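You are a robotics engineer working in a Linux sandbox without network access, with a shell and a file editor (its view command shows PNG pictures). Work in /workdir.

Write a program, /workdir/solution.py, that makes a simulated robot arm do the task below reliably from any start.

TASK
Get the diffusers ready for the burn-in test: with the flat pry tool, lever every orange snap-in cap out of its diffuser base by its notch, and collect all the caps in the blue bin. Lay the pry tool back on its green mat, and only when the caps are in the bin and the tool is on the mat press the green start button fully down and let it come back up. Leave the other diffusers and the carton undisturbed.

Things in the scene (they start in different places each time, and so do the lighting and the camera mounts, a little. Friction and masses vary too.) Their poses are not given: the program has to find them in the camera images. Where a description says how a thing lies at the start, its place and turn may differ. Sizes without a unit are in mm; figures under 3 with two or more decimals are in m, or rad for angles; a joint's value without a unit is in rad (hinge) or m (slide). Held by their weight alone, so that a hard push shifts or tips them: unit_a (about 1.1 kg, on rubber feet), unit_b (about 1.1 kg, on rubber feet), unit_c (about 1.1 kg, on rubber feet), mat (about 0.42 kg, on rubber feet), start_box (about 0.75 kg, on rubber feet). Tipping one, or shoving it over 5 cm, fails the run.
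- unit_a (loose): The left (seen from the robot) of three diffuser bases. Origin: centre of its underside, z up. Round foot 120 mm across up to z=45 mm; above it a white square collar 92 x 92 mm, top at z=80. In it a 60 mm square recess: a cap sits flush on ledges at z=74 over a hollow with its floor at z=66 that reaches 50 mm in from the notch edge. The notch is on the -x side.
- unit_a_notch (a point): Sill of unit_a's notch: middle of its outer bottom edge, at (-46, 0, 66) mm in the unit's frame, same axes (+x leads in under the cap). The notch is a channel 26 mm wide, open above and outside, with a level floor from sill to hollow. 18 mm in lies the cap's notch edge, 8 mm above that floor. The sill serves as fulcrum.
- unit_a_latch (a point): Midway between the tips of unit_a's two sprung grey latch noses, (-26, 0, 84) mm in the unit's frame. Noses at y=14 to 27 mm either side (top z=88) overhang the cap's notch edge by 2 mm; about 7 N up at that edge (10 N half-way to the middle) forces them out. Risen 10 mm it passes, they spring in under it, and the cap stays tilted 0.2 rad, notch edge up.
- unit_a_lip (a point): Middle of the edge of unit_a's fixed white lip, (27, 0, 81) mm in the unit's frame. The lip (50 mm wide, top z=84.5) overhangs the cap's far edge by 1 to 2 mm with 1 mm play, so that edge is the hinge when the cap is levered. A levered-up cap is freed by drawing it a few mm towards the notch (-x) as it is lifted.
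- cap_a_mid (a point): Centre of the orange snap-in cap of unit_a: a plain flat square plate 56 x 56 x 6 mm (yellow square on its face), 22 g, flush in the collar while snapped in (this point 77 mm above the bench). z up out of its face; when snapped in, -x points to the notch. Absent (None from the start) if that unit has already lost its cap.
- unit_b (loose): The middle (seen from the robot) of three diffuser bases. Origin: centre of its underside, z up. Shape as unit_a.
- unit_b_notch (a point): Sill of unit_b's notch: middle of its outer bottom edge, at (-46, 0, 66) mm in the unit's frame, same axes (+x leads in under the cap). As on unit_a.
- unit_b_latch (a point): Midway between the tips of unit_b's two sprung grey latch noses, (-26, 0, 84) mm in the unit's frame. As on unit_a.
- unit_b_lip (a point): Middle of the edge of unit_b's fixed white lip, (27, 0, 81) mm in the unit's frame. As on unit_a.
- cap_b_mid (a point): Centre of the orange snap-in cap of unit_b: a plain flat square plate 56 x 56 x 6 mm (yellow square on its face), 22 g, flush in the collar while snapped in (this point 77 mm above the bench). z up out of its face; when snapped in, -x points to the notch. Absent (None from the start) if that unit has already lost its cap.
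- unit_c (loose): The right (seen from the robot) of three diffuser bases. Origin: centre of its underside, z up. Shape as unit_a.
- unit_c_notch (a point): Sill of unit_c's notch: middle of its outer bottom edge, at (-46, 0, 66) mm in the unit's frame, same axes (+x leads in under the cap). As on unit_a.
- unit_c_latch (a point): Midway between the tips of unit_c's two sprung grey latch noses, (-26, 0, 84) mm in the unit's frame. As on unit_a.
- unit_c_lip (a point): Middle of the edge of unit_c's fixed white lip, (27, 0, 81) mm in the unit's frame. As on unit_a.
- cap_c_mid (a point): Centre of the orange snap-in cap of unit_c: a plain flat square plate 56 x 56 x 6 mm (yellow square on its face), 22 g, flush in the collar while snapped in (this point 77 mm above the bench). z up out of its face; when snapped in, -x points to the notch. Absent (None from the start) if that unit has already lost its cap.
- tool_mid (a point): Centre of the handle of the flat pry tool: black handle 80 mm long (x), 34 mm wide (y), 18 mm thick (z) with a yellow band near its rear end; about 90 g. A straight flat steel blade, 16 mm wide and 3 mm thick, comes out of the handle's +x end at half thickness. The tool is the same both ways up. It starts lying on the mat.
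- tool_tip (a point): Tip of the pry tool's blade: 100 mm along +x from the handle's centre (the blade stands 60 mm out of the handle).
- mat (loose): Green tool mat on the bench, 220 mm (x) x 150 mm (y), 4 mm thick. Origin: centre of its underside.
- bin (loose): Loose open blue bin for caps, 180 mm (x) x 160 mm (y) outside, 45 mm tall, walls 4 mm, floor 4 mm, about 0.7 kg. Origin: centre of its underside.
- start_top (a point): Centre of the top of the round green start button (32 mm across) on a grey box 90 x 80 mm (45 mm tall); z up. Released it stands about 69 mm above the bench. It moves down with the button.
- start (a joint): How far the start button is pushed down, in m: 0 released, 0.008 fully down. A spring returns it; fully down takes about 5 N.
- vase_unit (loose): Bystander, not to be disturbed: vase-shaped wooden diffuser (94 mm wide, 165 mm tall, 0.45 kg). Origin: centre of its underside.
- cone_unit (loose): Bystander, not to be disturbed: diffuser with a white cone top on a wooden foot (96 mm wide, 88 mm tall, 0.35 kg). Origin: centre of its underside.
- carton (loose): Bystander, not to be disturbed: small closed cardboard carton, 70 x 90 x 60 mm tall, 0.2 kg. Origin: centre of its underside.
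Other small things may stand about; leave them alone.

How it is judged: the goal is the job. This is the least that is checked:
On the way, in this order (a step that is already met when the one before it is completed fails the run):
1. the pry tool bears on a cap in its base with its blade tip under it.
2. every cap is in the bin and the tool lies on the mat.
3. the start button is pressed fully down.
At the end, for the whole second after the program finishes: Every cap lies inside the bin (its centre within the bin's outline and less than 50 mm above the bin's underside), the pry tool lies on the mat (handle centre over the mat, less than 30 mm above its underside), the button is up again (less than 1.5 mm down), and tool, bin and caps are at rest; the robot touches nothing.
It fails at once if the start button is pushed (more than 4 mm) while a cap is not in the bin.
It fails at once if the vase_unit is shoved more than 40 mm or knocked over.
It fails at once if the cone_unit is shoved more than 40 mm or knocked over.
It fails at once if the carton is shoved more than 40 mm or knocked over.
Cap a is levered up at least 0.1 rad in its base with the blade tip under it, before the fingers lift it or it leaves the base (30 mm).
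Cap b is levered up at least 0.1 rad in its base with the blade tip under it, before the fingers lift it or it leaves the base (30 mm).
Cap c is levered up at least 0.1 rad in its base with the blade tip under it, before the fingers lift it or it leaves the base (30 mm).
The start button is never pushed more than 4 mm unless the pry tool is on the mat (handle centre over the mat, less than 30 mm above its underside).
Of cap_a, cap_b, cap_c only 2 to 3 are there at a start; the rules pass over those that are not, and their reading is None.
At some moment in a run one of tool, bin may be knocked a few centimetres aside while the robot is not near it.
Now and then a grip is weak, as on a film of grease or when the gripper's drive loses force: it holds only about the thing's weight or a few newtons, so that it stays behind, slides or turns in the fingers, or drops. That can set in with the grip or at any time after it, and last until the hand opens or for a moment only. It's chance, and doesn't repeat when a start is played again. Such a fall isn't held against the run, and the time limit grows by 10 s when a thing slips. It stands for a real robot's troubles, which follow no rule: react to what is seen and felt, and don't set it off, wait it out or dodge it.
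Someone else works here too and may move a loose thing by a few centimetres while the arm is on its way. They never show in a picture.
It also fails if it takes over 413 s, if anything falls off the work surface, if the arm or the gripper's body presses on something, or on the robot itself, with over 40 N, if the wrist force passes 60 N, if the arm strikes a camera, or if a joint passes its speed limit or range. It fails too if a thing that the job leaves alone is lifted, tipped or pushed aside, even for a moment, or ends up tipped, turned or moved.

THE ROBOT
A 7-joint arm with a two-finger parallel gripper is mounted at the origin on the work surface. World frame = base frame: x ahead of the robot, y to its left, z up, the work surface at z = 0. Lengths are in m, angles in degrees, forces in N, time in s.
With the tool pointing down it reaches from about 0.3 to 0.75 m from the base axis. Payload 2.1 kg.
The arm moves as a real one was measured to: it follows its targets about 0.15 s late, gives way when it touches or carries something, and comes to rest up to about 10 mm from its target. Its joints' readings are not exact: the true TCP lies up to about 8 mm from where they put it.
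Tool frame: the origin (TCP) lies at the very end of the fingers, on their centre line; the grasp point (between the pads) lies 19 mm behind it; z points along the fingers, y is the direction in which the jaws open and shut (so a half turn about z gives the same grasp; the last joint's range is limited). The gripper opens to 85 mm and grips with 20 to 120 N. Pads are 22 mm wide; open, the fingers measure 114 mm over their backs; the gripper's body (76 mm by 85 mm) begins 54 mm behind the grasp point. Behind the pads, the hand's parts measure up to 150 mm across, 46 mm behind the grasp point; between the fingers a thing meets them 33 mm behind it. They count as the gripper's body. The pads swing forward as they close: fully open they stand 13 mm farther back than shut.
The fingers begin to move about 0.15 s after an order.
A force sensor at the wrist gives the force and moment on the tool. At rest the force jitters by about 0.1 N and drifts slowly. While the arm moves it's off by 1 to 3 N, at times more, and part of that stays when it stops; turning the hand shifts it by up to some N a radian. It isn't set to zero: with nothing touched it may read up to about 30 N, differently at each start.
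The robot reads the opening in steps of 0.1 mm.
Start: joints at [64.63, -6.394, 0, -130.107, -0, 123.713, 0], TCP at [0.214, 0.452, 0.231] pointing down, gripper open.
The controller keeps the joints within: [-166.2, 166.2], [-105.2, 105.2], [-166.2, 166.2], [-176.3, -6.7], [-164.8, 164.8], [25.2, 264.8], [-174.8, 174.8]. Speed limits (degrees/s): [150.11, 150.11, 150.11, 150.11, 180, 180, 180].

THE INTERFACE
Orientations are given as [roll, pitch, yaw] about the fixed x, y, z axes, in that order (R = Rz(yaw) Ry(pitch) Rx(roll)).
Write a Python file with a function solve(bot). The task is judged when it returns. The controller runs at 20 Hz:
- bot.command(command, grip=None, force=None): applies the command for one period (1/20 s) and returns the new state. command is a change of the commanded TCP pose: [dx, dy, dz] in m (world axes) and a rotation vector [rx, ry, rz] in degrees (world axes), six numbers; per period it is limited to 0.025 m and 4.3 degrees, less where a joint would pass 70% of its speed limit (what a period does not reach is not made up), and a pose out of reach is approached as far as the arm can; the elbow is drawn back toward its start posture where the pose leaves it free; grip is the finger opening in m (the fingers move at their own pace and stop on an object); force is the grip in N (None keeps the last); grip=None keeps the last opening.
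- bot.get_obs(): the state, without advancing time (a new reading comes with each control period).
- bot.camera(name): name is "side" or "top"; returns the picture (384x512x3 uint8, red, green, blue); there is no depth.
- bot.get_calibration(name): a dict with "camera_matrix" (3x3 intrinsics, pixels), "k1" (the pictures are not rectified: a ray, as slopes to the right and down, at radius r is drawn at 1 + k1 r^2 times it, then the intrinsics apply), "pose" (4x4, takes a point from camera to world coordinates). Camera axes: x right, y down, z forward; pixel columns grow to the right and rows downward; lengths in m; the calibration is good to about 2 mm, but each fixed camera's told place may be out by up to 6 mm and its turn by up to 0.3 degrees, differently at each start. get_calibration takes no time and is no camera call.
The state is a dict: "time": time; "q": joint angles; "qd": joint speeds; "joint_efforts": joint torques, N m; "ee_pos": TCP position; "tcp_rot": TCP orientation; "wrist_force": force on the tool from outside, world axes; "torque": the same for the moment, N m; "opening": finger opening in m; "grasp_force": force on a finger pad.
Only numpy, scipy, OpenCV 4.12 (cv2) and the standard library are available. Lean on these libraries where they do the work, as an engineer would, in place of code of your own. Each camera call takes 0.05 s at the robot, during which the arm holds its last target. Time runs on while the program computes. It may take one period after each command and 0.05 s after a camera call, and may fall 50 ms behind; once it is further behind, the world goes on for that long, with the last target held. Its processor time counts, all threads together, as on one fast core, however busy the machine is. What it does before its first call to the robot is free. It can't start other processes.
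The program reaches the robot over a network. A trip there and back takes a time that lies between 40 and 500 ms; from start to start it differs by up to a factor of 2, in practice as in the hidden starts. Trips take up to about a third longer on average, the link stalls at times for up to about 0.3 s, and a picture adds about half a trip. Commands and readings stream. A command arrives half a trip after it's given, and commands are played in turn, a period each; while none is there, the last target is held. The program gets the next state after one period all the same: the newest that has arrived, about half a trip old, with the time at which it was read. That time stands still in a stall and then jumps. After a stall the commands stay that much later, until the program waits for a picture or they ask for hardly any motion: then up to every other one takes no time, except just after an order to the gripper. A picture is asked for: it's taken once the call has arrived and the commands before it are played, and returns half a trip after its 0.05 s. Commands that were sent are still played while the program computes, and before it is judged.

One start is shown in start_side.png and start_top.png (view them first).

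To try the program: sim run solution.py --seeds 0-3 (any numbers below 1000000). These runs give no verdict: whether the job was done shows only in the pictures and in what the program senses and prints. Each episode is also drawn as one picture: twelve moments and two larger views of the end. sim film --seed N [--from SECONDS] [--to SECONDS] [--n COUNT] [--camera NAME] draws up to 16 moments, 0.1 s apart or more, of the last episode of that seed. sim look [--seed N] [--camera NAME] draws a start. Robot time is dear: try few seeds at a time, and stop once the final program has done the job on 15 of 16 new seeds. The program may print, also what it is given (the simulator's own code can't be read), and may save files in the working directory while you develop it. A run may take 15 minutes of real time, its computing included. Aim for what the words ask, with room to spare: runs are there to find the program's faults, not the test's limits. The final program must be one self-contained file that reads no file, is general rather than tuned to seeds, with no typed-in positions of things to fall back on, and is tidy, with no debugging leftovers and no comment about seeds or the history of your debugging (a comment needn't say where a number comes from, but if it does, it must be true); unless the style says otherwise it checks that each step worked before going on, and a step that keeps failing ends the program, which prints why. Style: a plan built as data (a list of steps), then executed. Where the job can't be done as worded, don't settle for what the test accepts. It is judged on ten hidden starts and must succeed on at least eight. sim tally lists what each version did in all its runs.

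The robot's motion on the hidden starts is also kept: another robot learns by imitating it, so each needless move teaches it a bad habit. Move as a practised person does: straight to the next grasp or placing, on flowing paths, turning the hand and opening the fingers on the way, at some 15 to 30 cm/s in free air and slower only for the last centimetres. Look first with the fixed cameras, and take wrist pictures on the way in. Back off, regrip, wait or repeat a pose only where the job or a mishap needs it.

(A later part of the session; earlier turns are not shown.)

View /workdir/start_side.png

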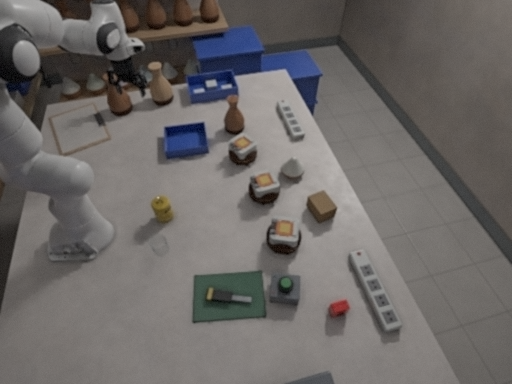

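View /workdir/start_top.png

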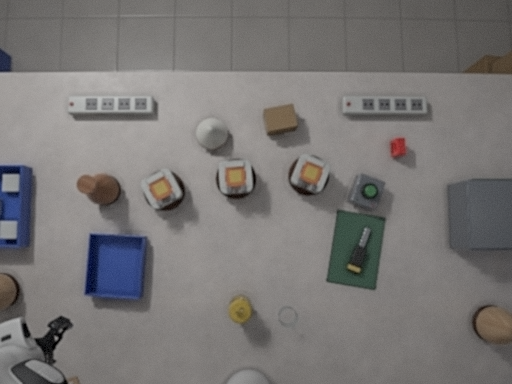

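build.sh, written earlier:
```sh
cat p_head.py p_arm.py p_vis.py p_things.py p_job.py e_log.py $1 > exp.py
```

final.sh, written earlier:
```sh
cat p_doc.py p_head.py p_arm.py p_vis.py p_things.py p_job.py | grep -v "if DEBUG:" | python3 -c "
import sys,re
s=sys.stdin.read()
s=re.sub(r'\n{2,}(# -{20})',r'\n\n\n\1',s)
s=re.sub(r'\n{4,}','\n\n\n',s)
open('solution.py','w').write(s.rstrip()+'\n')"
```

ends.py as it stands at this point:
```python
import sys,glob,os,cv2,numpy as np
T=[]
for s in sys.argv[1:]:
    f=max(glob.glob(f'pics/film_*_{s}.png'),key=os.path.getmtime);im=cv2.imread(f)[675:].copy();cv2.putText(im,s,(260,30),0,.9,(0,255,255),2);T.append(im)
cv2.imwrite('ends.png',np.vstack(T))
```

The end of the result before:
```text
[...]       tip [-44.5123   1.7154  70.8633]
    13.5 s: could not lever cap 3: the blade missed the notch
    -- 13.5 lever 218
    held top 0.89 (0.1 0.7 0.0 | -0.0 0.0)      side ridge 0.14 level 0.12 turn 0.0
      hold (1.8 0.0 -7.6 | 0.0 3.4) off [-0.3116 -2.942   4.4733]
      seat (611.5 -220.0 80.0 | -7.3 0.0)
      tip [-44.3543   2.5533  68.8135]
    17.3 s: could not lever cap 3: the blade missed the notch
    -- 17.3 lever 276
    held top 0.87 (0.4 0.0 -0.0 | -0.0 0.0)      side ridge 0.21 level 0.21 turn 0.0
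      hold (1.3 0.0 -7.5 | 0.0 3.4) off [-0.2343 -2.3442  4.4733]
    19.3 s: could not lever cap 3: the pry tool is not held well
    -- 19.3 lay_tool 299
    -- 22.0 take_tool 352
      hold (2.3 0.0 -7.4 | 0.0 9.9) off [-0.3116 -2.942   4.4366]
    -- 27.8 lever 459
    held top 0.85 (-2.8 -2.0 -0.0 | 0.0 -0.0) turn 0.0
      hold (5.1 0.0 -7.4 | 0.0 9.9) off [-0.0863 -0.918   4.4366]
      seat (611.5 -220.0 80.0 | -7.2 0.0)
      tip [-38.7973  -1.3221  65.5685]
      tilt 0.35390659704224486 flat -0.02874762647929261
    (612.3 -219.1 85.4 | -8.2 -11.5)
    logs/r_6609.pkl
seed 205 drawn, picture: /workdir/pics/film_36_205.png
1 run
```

```bash
cd /workdir && sh final.sh; awk 'length>120{print NR": "length": "$0}' solution.py; python3 -m pyflakes solution.py; md5sum solution.py; sim run solution.py --seeds 208-211
cat > ends.py <<'E'
import sys,glob,os,cv2,numpy as np
T=[]
for s in sys.argv[1:]:
    f=max(glob.glob(f'pics/film_*_{s}.png'),key=os.path.getmtime);im=cv2.imread(f)
    end=im[675:].copy();start=cv2.resize(im[:225,:300],(600,450),interpolation=cv2.INTER_CUBIC);row=np.hstack([end,start]);cv2.putText(row,s,(260,30),0,.9,(0,255,255),2);T.append(row)
cv2.imwrite('ends.png',np.vstack(T))
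E
python3 ends.py 208 209 210 211
```

View /workdir/ends.png

```text
8d849abb5dc4b10c1c5e1dd2f8af96dc  solution.py
seed 208: ran (140.56 s, 2.18 s of it while the program computed)
  peaks (forces smoothed over 0.04 s; joint_speed as a share of its limit): {'wrist_N': 16.21, 'joint_speed': 0.6}; upsets: ['tool knocked at 46.7 s']
  printed:
    72.8 s: could not take the pry tool: the fingers did not come down beside the pry tool
    79.6 s: could not take the pry tool: the fingers did not get hold of the pry tool
    89.3 s: could not take the pry tool: the fingers did not get hold of the pry tool
    98.8 s: could not take the pry tool: the fingers did not get hold of the pry tool
    108.6 s: could not take the pry tool: the fingers did not get hold of the pry tool
    118.7 s: could not take the pry tool: the fingers did not get hold of the pry tool
    128.7 s: could not take the pry tool: the fingers did not get hold of the pry tool
    138.9 s: could not take the pry tool: the fingers did not get hold of the pry tool
    Giving up: failed 8 times to take the pry tool.
seed 209: ran (97.7 s, 2.07 s of it while the program computed)
  peaks (forces smoothed over 0.04 s; joint_speed as a share of its limit): {'wrist_N': 23.99, 'joint_speed': 0.56}
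  printed:
    45.2 s: could not put cap 1 in the bin: cap 1 slipped out of the fingers
    50.0 s: could not put cap 1 in the bin: cap 1 slipped out of the fingers
    57.9 s: could not put cap 1 in the bin: cap 1 slipped out of the fingers
    64.3 s: could not put cap 1 in the bin: the fingers did not get hold of cap 1
    72.8 s: could not put cap 1 in the bin: cap 1 slipped out of the fingers
    79.0 s: could not put cap 1 in the bin: the fingers did not get hold of cap 1
    87.8 s: could not put cap 1 in the bin: cap 1 slipped out of the fingers
    96.2 s: could not put cap 1 in the bin: cap 1 slipped out of the fingers
    Giving up: failed 8 times to put cap 1 in the bin.
seed 210: ran (103.82 s, 1.31 s of it while the program computed)
  peaks (forces smoothed over 0.04 s; joint_speed as a share of its limit): {'wrist_N': 23.88, 'joint_speed': 0.5}; upsets: ['tool knocked at 47.7 s', 'bin was moved 23 mm at 53.8 s']
  printed:
    Done after 102.1 s.
seed 211: ran (84.92 s, 1.25 s of it while the program computed)
  peaks (forces smoothed over 0.04 s; joint_speed as a share of its limit): {'wrist_N': 20.25, 'joint_speed': 0.6}; upsets: ['bin knocked at 27.2 s', 'bin was moved 22 mm at 53.5 s']
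  printed:
    Done after 83.3 s.
seed 208 drawn, picture: /workdir/pics/film_40_208.png
seed 209 drawn, picture: /workdir/pics/film_40_209.png
seed 210 drawn, picture: /workdir/pics/film_40_210.png
seed 211 drawn, picture: /workdir/pics/film_40_211.png
4 run
```

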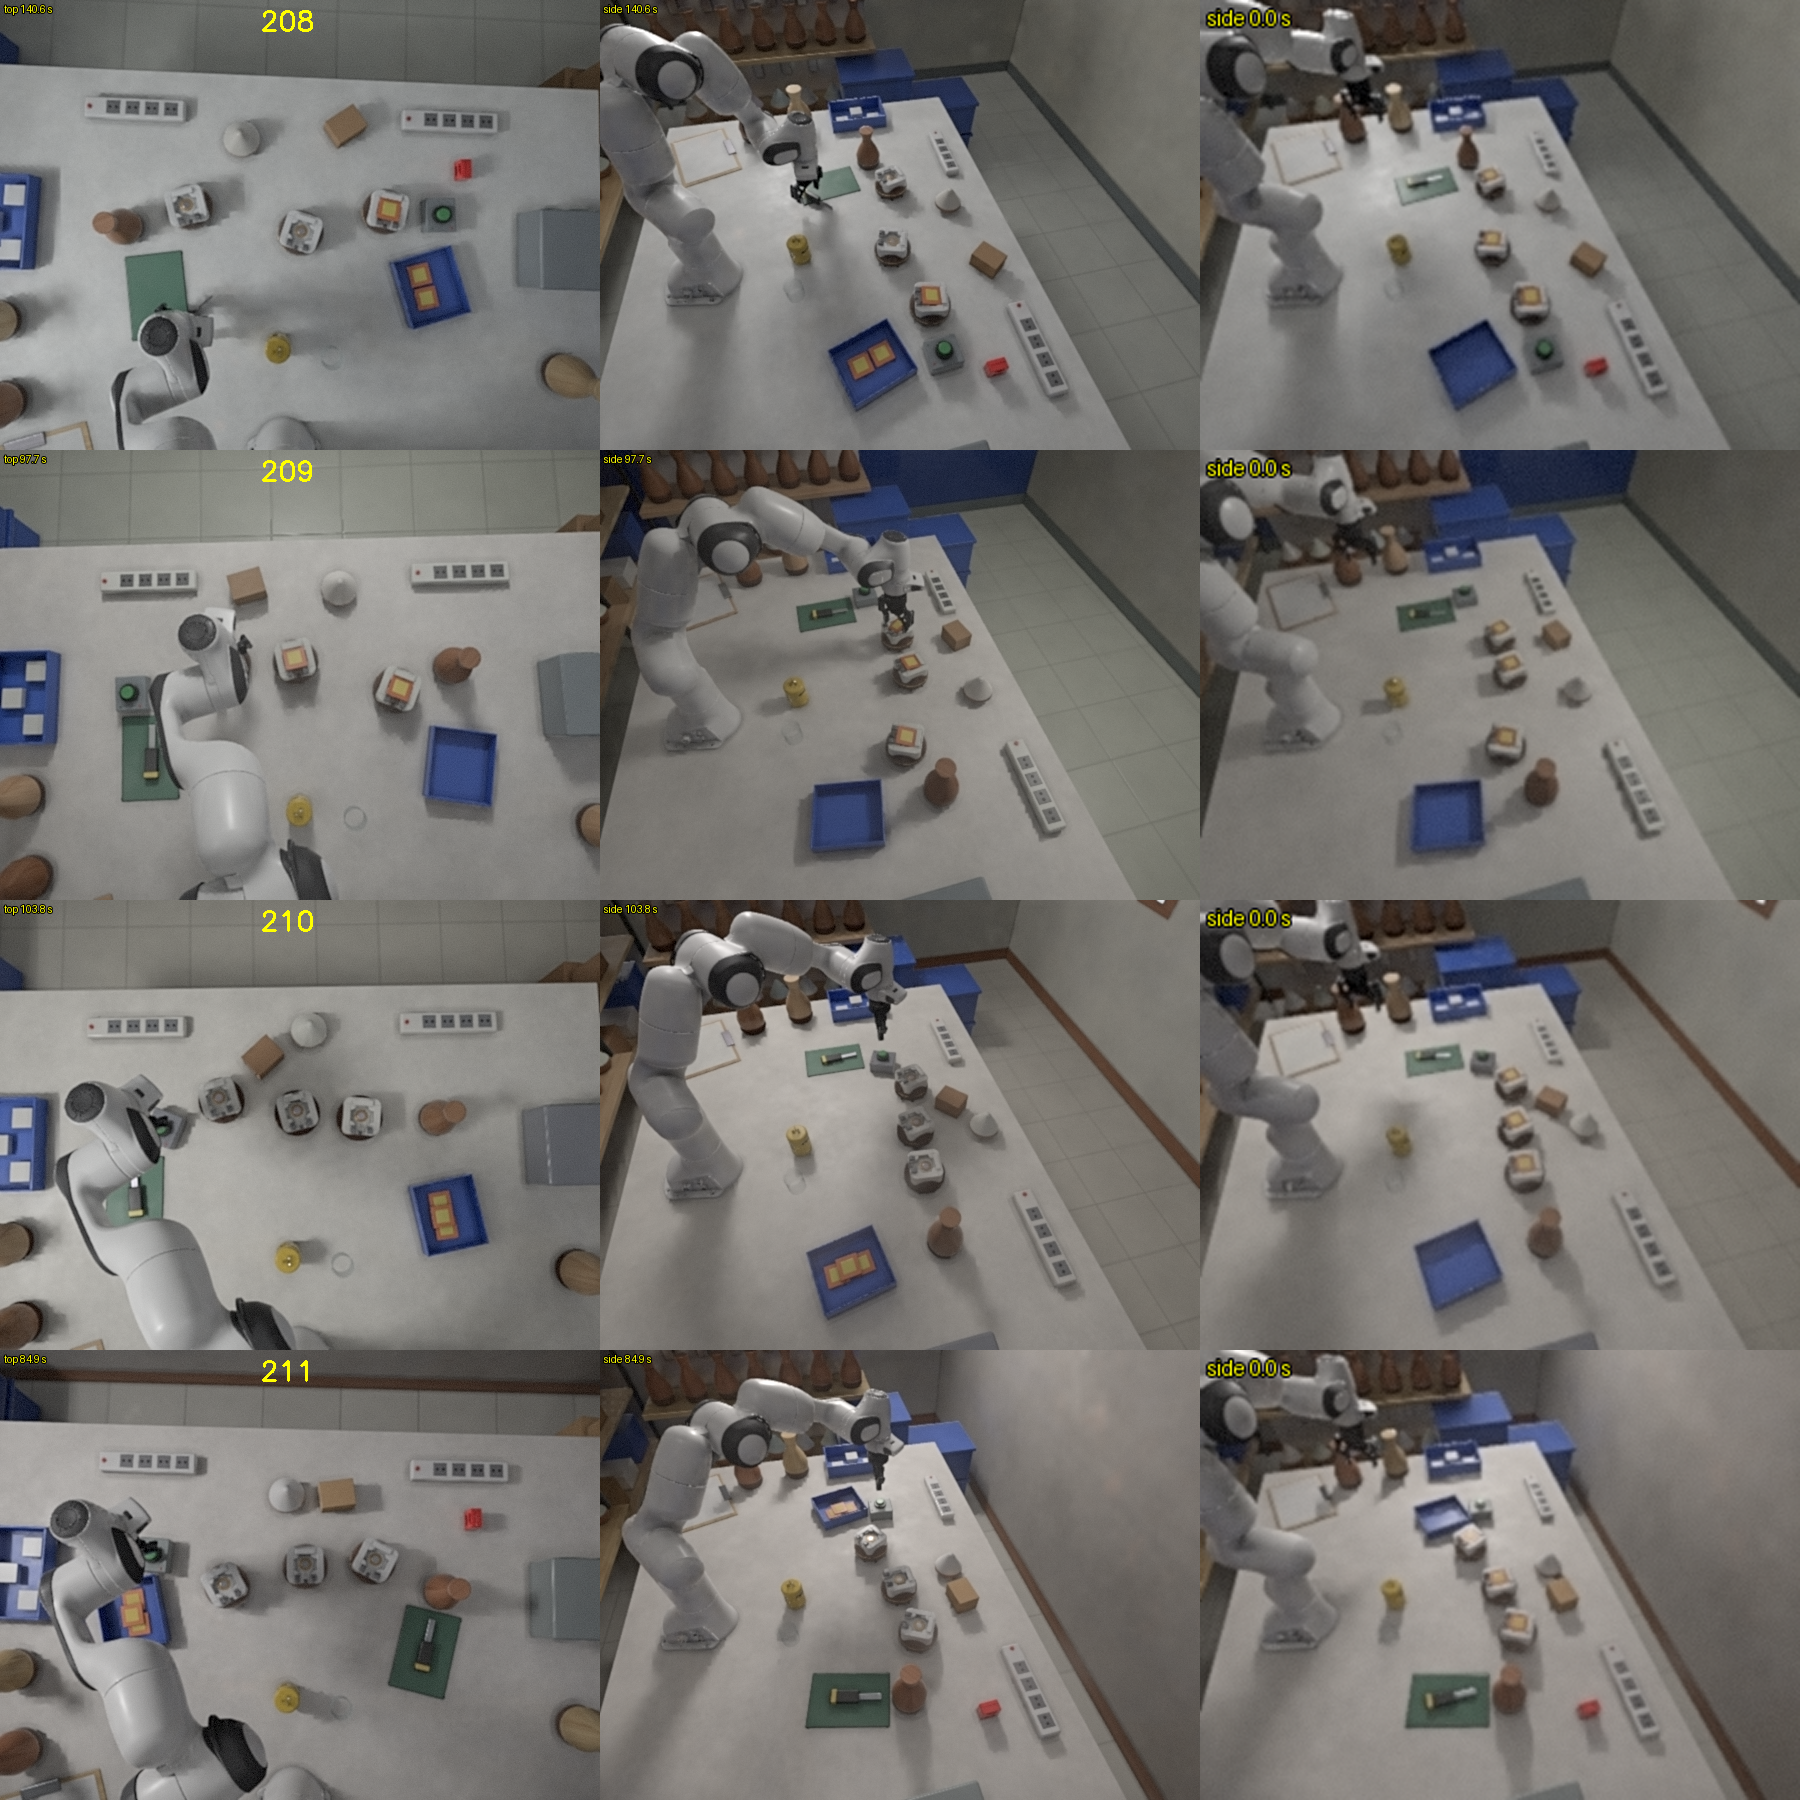

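```bash
cd /workdir && sim film --seed 209 --from 42.5 --to 50 --n 16 --camera side; sim film --seed 209 --from 42 --to 97 --n 16 --camera top; sim film --seed 208 --from 46 --to 86 --n 16 --camera top; sim film --help | head -20; ls -t pics | head -4
```

```text
picture: /workdir/pics/part_4_209.png
picture: /workdir/pics/part_5_209.png
picture: /workdir/pics/part_6_208.png
usage: sim film [-h] [--seed SEED] [--from START] [--to STOP] [--n N]
                [--camera CAMERA]

options:
  -h, --help       show this help message and exit
  --seed SEED
  --from START
  --to STOP
  --n N
  --camera CAMERA
part_6_208.png
part_5_209.png
part_4_209.png
film_40_211.png
```

```bash
cd /workdir && cat > zoom.py <<'E'
import sys,cv2,numpy as np
f=sys.argv[1];x,y,h=map(int,sys.argv[2:5]);im=cv2.imread(f);T=[]
for r in range(im.shape[0]//225):
    row=[]
    for c in range(4):
        t=im[r*225:(r+1)*225,c*300:(c+1)*300];z=cv2.resize(t[y-h:y+h,x-h:x+h],(400,400),interpolation=cv2.INTER_CUBIC);z[:14,:70]=t[:14,:70];row.append(z)
    T.append(np.hstack(row))
cv2.imwrite(sys.argv[5],np.vstack(T))
E
python3 zoom.py pics/part_4_209.png 148 92 28 v.png;python3 zoom.py pics/part_5_209.png 115 105 30 v2.png;python3 zoom.py pics/part_6_208.png 88 150 35 v3.png
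```

View /workdir/v.png

View /workdir/v2.png

View /workdir/v3.png

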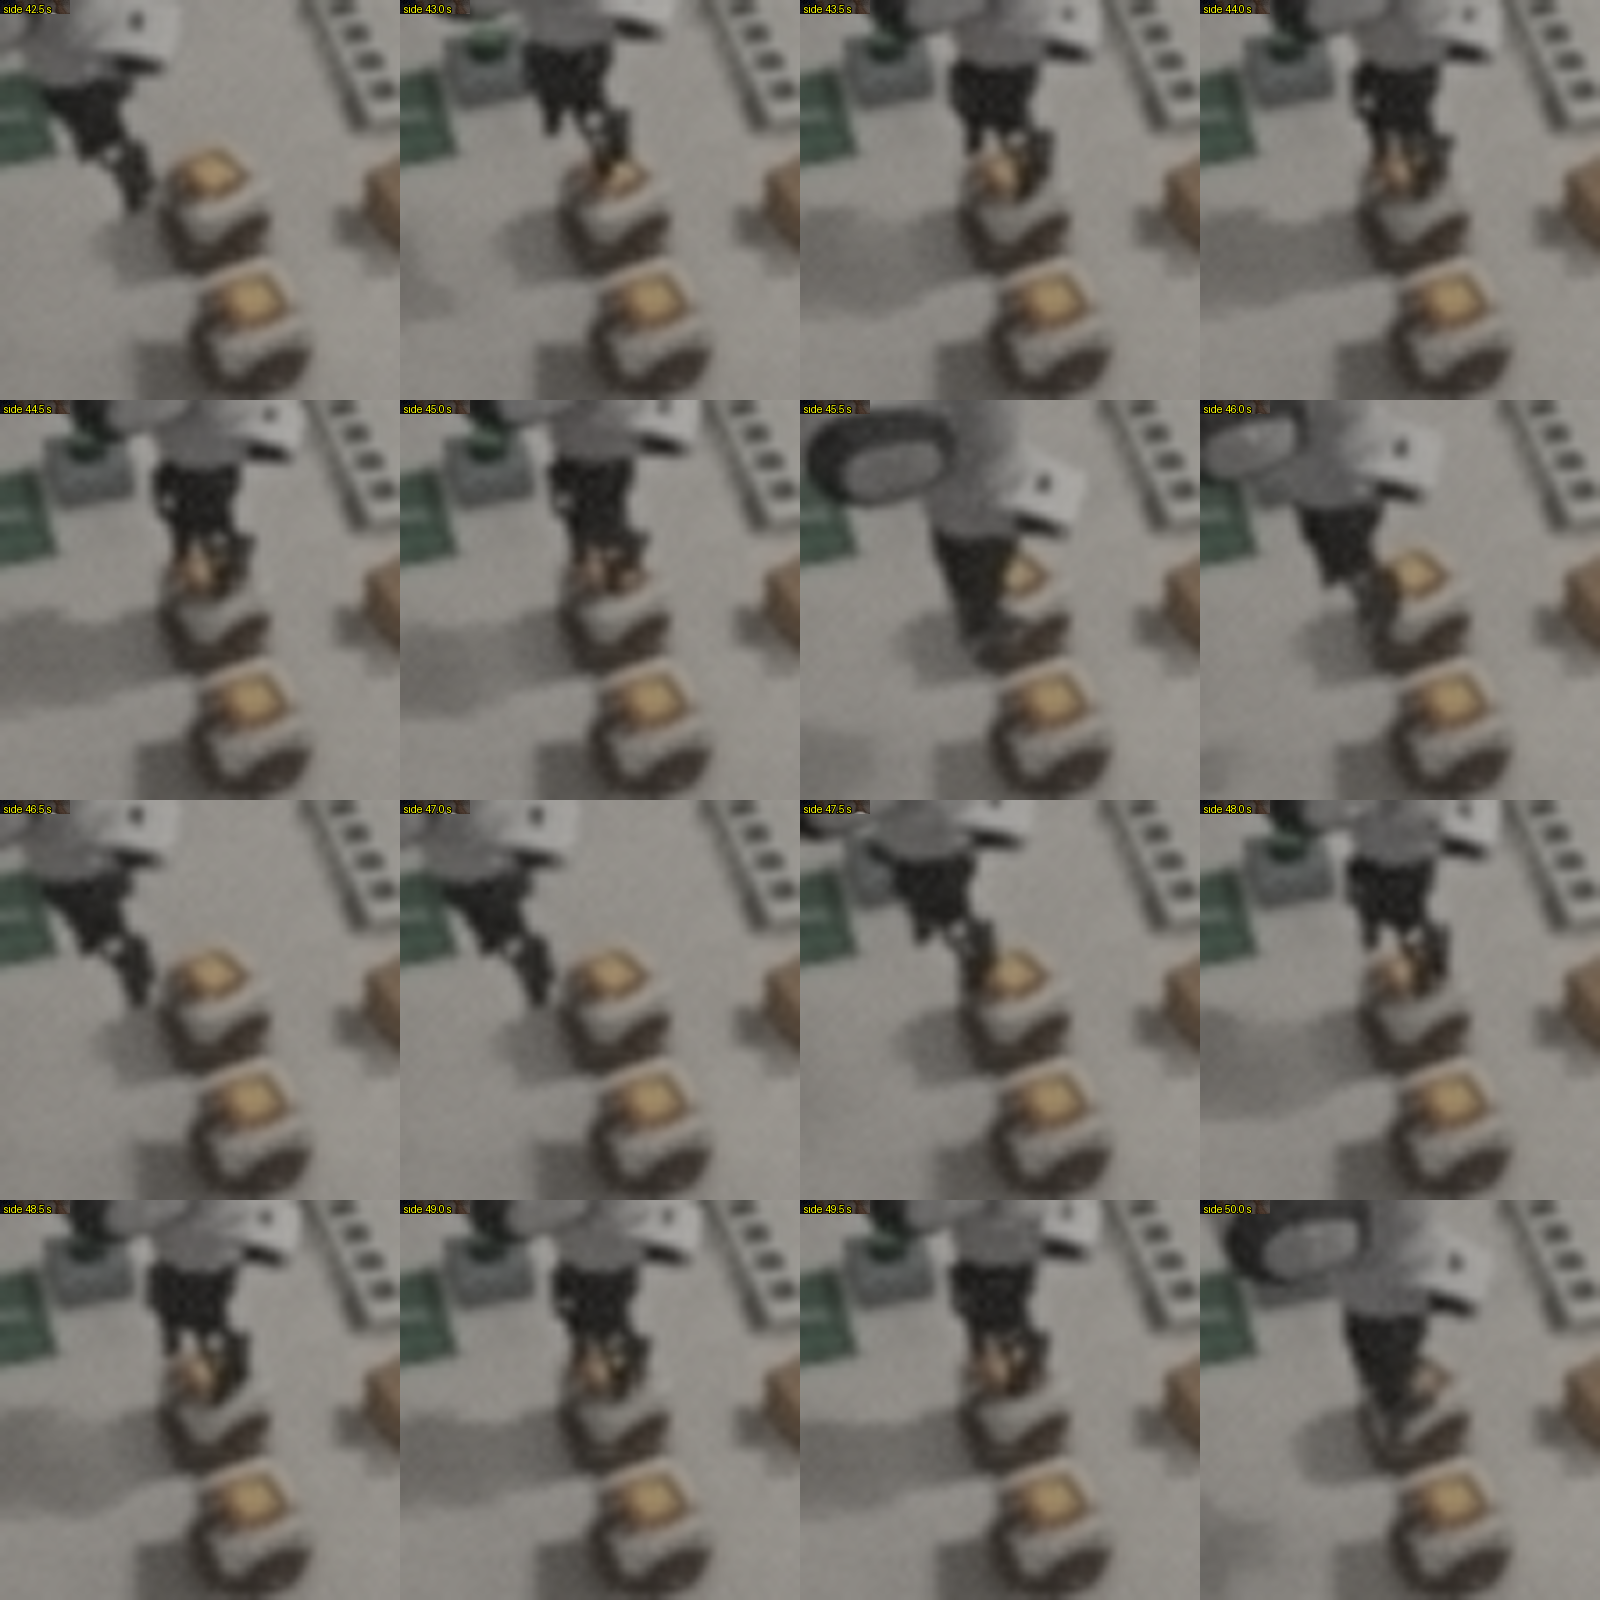

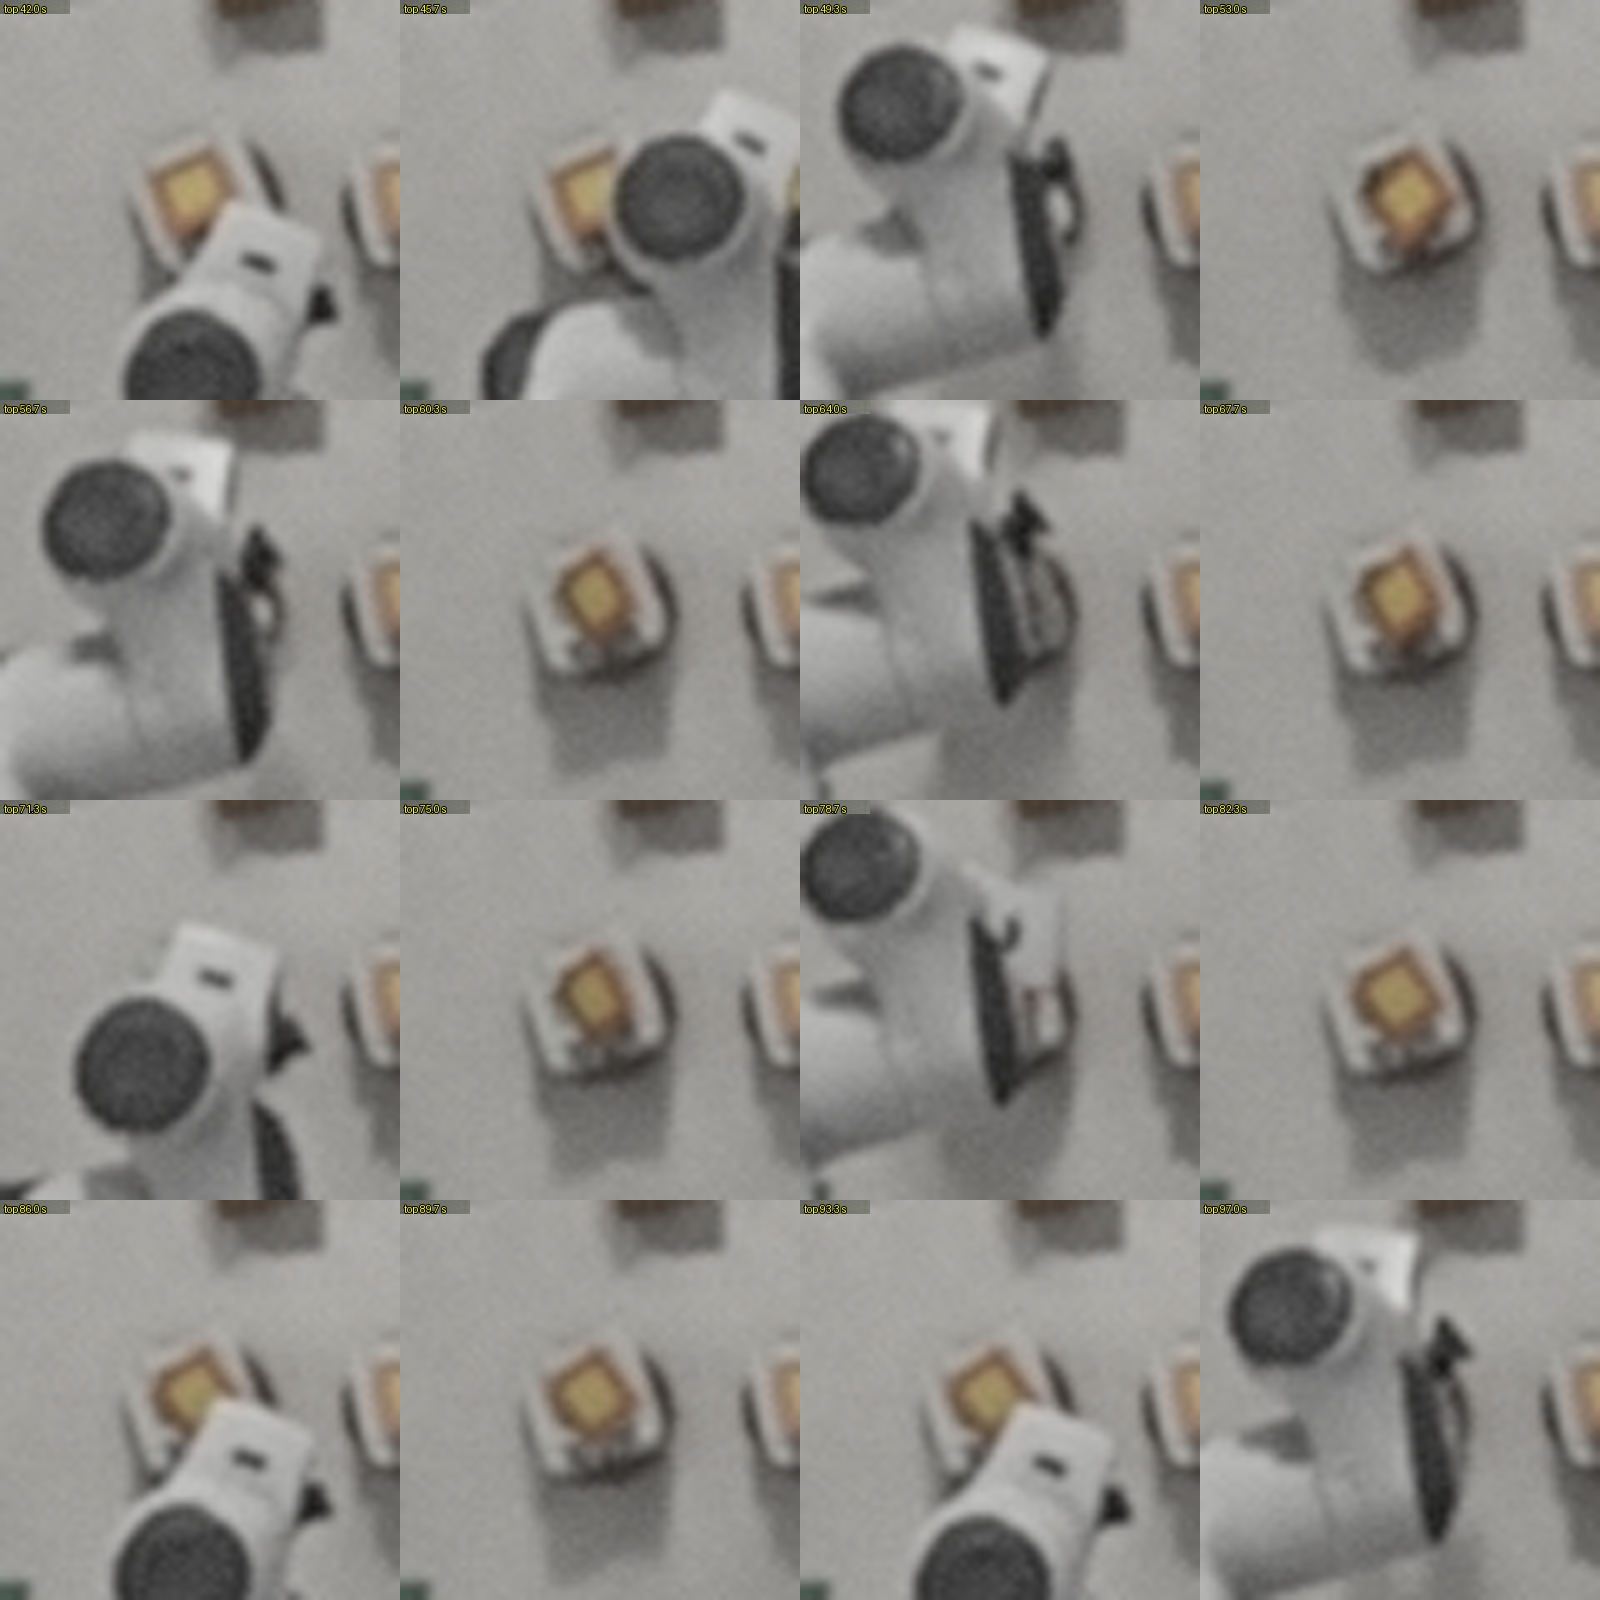

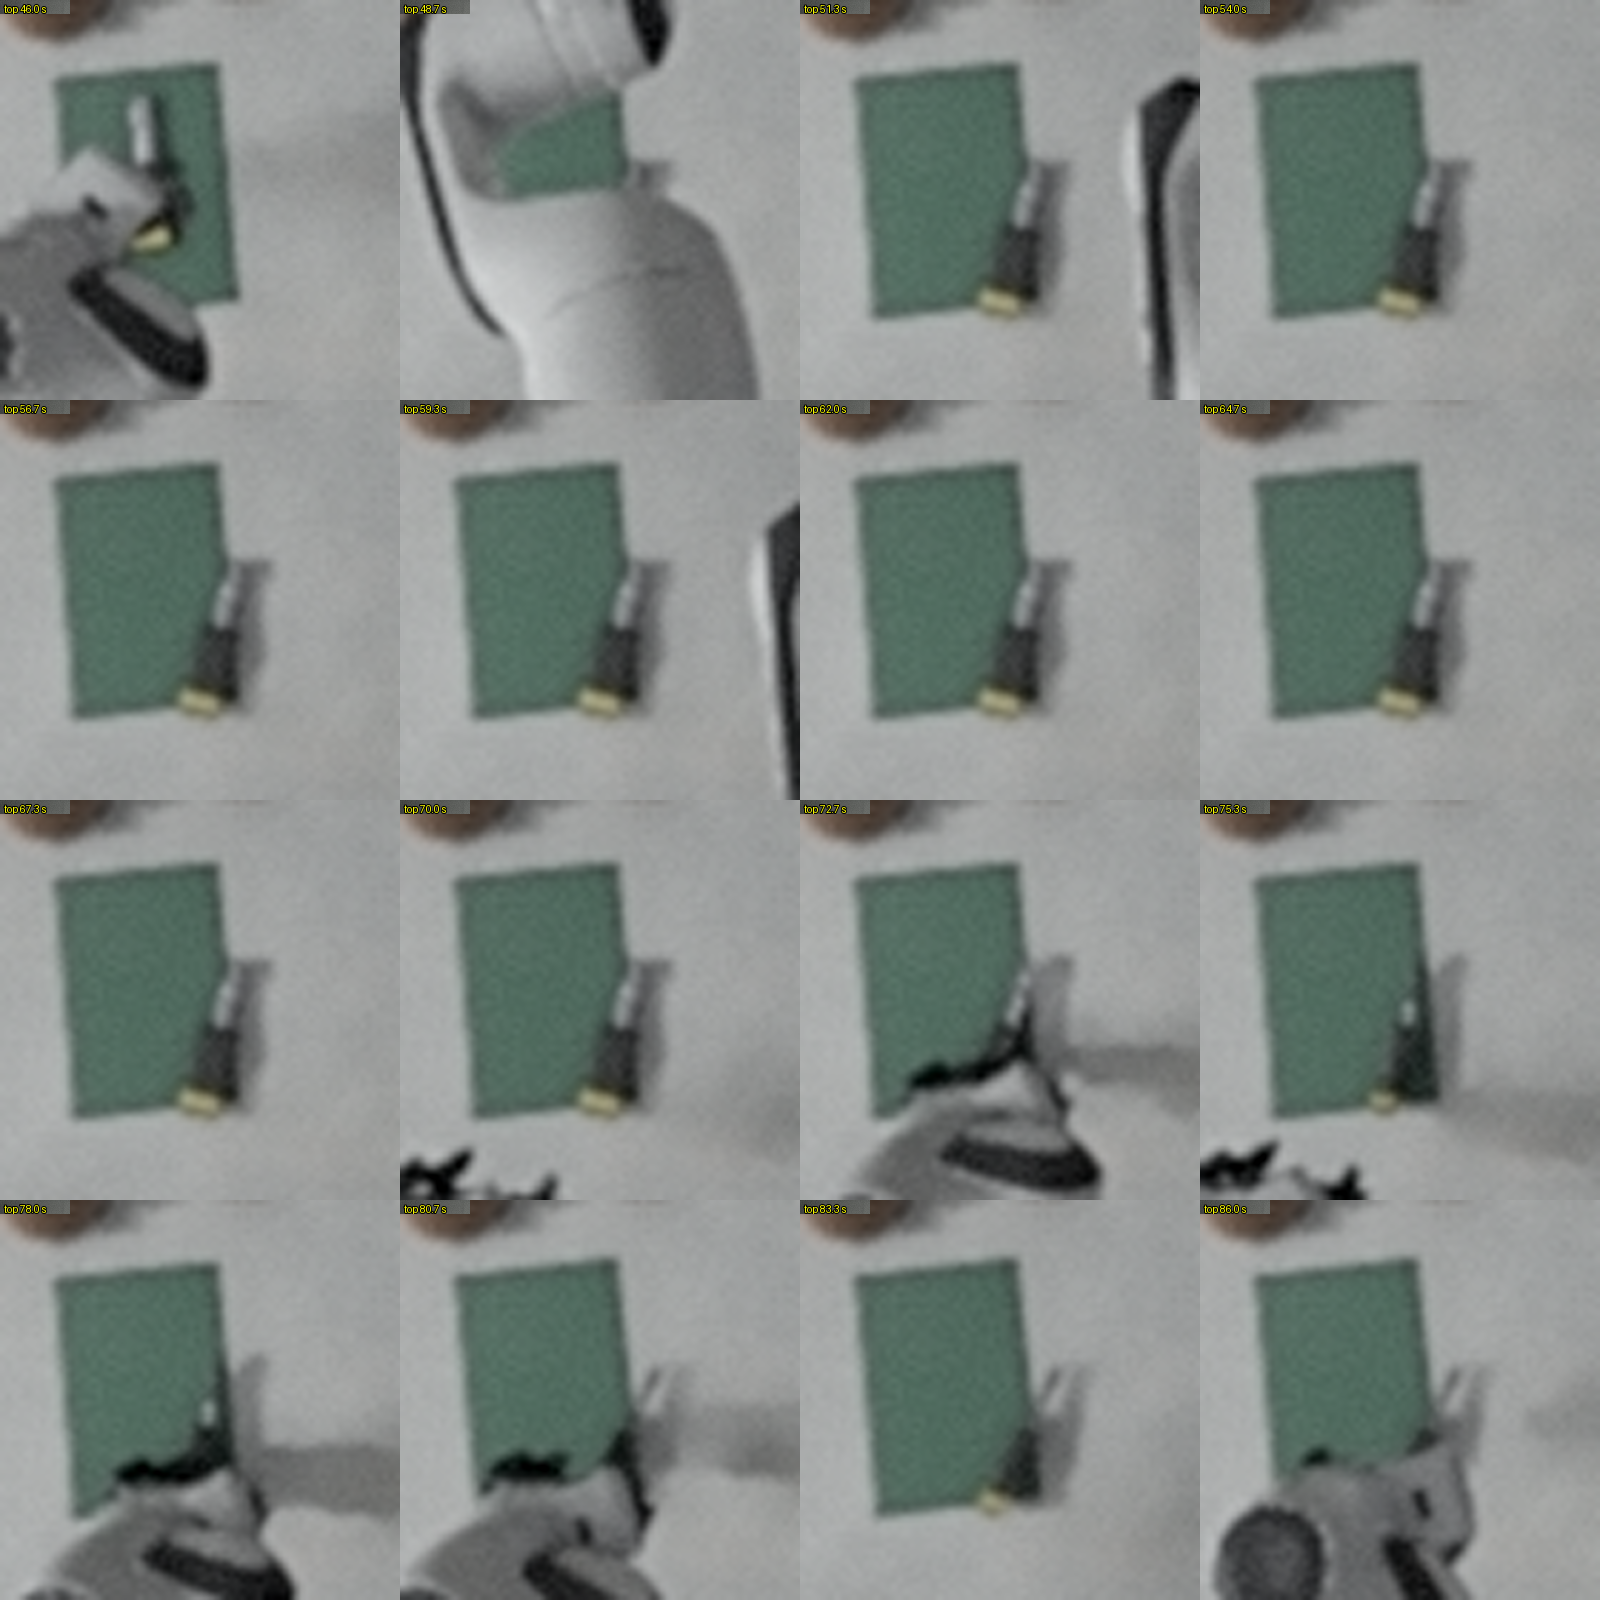

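```bash
cd /workdir && cat > hook.py <<'E'
MOST_FAILURES=2
_wrap(Job,'follow_tool',lambda s,r,v:print('  follow',r,fmt(s.tool),fmt(s.mat)))
_wrap(Job,'feel_surface',lambda s,r,*a:print('  felt',r,fmt(s.tool),s.arm.offset*1000))
_wrap(Job,'pick_levered_cap',lambda s,r,c:print('  cap',fmt(c.pose),'hand',fmt(s.arm.pose),s.arm.offset*1000))
E
sh build.sh hook.py; sim run exp.py --seeds 208,209
```

```text
seed 208: ran (80.83 s, 0.88 s of it while the program computed)
  peaks (forces smoothed over 0.04 s; joint_speed as a share of its limit): {'wrist_N': 13.8, 'joint_speed': 0.6}; upsets: ['tool knocked at 46.5 s']
  printed:
    -- 0.0 survey 0
    lag 11 ['(604.4 259.0 80.0 | 17.9 0.0)', '(548.0 -29.3 80.0 | -14.8 0.0)', '(610.0 -249.7 80.0 | -8.6 0.0)'] tool (340.0 351.5 14.0 | 5.1 0.0) btn (604.2 -391.8 69.0 | 0.0 0.0) mat (365.5 338.3 4.0 | 7.8 0.0) bin (414.4 -373.7 45.0 | 17.7 0.0) [[0.84, -0.15], [0.55, 0.43], [0.25, 0.02]]
      gap (np.float64(-1.0), np.float64(0.04026706588665238)) (414.4 -373.7 45.0 | 17.7 0.0)
    -- 1.0 take_tool 2
      felt 0.003647163512949029 (340.0 351.5 13.0 | 5.1 0.0) [0. 0. 0.]
      hold (2.2 0.0 -7.8 | 0.0 10.0) off [0.     0.     3.6472]
    -- 7.1 lever 109
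    held top 0.88 (-2.2 -6.6 0.3 | -0.0 -0.0)      side ridge 0.71 level 0.71 turn -1.2
    held top 0.91 (-2.5 -0.0 0.4 | -0.0 -0.0)      side ridge 0.72 level 0.71 turn -1.3
      hold (4.7 0.0 -8.2 | 0.0 10.0) off [-1.9767  6.3089  3.6472]
      tip [-36.7787   1.4947  66.9897]
      tilt 0.21657926666765787 flat -0.027640873397569595
    -- 16.9 lever 269
    held top 0.95 (-2.6 1.3 0.2 | -0.0 -0.0)      side ridge 0.23 level 0.20 turn 0.0
      hold (7.3 0.0 -7.4 | 0.0 10.0) off [-2.2872  5.0958  3.6472]
      tip [-38.8227   1.5388  65.3372]
      tilt 0.34081470940890957 flat 0.0007876169517441696
    -- 27.6 lever 452
    held top 0.94 (2.1 0.4 -0.1 | 0.0 0.0)      side ridge 0.13 level 0.11 turn 0.0
      hold (5.2 0.0 -8.0 | 0.0 10.0) off [-2.3573  4.6569  3.6472]
      gap (np.float64(-1.0), np.float64(0.03794011598021105)) (417.0 -368.7 45.0 | 13.7 0.0)
      tip [-36.3518   1.0839  66.3932]
      tilt 0.28338058838929864 flat 0.0874382023304429
    -- 38.9 lay_tool 641
    -- 44.5 collect 753
      follow False (358.1 333.3 13.0 | 7.8 0.0) (370.0 334.9 4.0 | 7.8 0.0)
      cap (605.0 258.7 85.4 | 18.9 -11.5) hand (592.2 255.5 77.4 | 18.4 -0.2) [-1.9767  6.3089  3.6472]
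    -- 54.6 collect 936
      follow True (303.3 264.8 14.0 | -16.8 0.0) (369.5 338.8 4.0 | 7.8 0.0)
      cap (548.0 -29.2 85.4 | -14.6 -11.5) hand (535.0 -25.3 78.0 | -13.9 -0.3) [-2.2872  5.0958  3.6472]
    -- 64.6 take_tool 1115
      felt 0.01629868046315354 (303.8 265.9 13.0 | -16.4 0.0) [-1.9767  6.3089  3.6472]
    72.5 s: could not take the pry tool: the fingers did not come down beside the pry tool
    -- 72.5 take_tool 1257
      felt -0.00041331424395741386 (300.2 271.3 13.0 | -23.9 0.0) [-1.9767  6.3089  3.6472]
    79.2 s: could not take the pry tool: the fingers did not get hold of the pry tool
    Giving up: failed 2 times to take the pry tool.
    logs/r_29160.pkl
seed 209: ran (16.57 s, 0.38 s of it while the program computed)
  peaks (forces smoothed over 0.04 s; joint_speed as a share of its limit): {'wrist_N': 9.67, 'joint_speed': 0.56}
  printed:
    -- 0.0 survey 0
    lag 8 ['(635.3 189.6 80.0 | 21.7 0.0)', '(630.5 24.3 80.0 | 11.2 0.0)', '(548.7 -233.3 80.0 | -22.4 0.0)'] tool (368.6 401.0 14.0 | -8.6 0.0) btn (556.4 447.2 69.0 | 0.0 0.0) mat (387.9 408.4 4.0 | 0.7 0.0) bin (351.0 -384.6 45.0 | -9.0 0.0) [[0.84, 0.14], [0.61, -0.38], [0.25, 0.02]]
    -- 0.7 take_tool 2
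      felt 0.004324602788913414 (368.7 401.0 13.0 | -8.6 0.0) [0. 0. 0.]
      hold (1.7 0.0 -7.5 | 0.0 9.9) off [0.     0.     4.3246]
    -- 6.5 lever 105
    held top 0.97 (-5.2 -3.7 0.9 | -0.0 0.0)      side ridge 0.10 level 0.06 turn 0.0
      hold (6.9 0.0 -8.4 | 0.0 9.9) off [-1.3424  3.4767  4.3246]
      tip [-42.644   -0.2572  65.6825]
    11.5 s: could not lever cap 1: the blade missed the notch
    -- 11.5 lever 189
    held top 0.98 (-2.0 0.4 0.2 | -0.0 -0.0)      side ridge 0.19 level 0.15 turn 0.0
      hold (8.9 0.0 -8.6 | 0.0 9.9) off [-1.1849  3.0941  4.3246]
      tip [-44.683   -0.8176  70.9958]
    15.1 s: could not lever cap 1: the blade missed the notch
    Giving up: failed 2 times to lever cap 1.
    logs/r_19495.pkl
seed 208 drawn, picture: /workdir/pics/film_42_208.png
seed 209 drawn, picture: /workdir/pics/film_42_209.png
2 run
```

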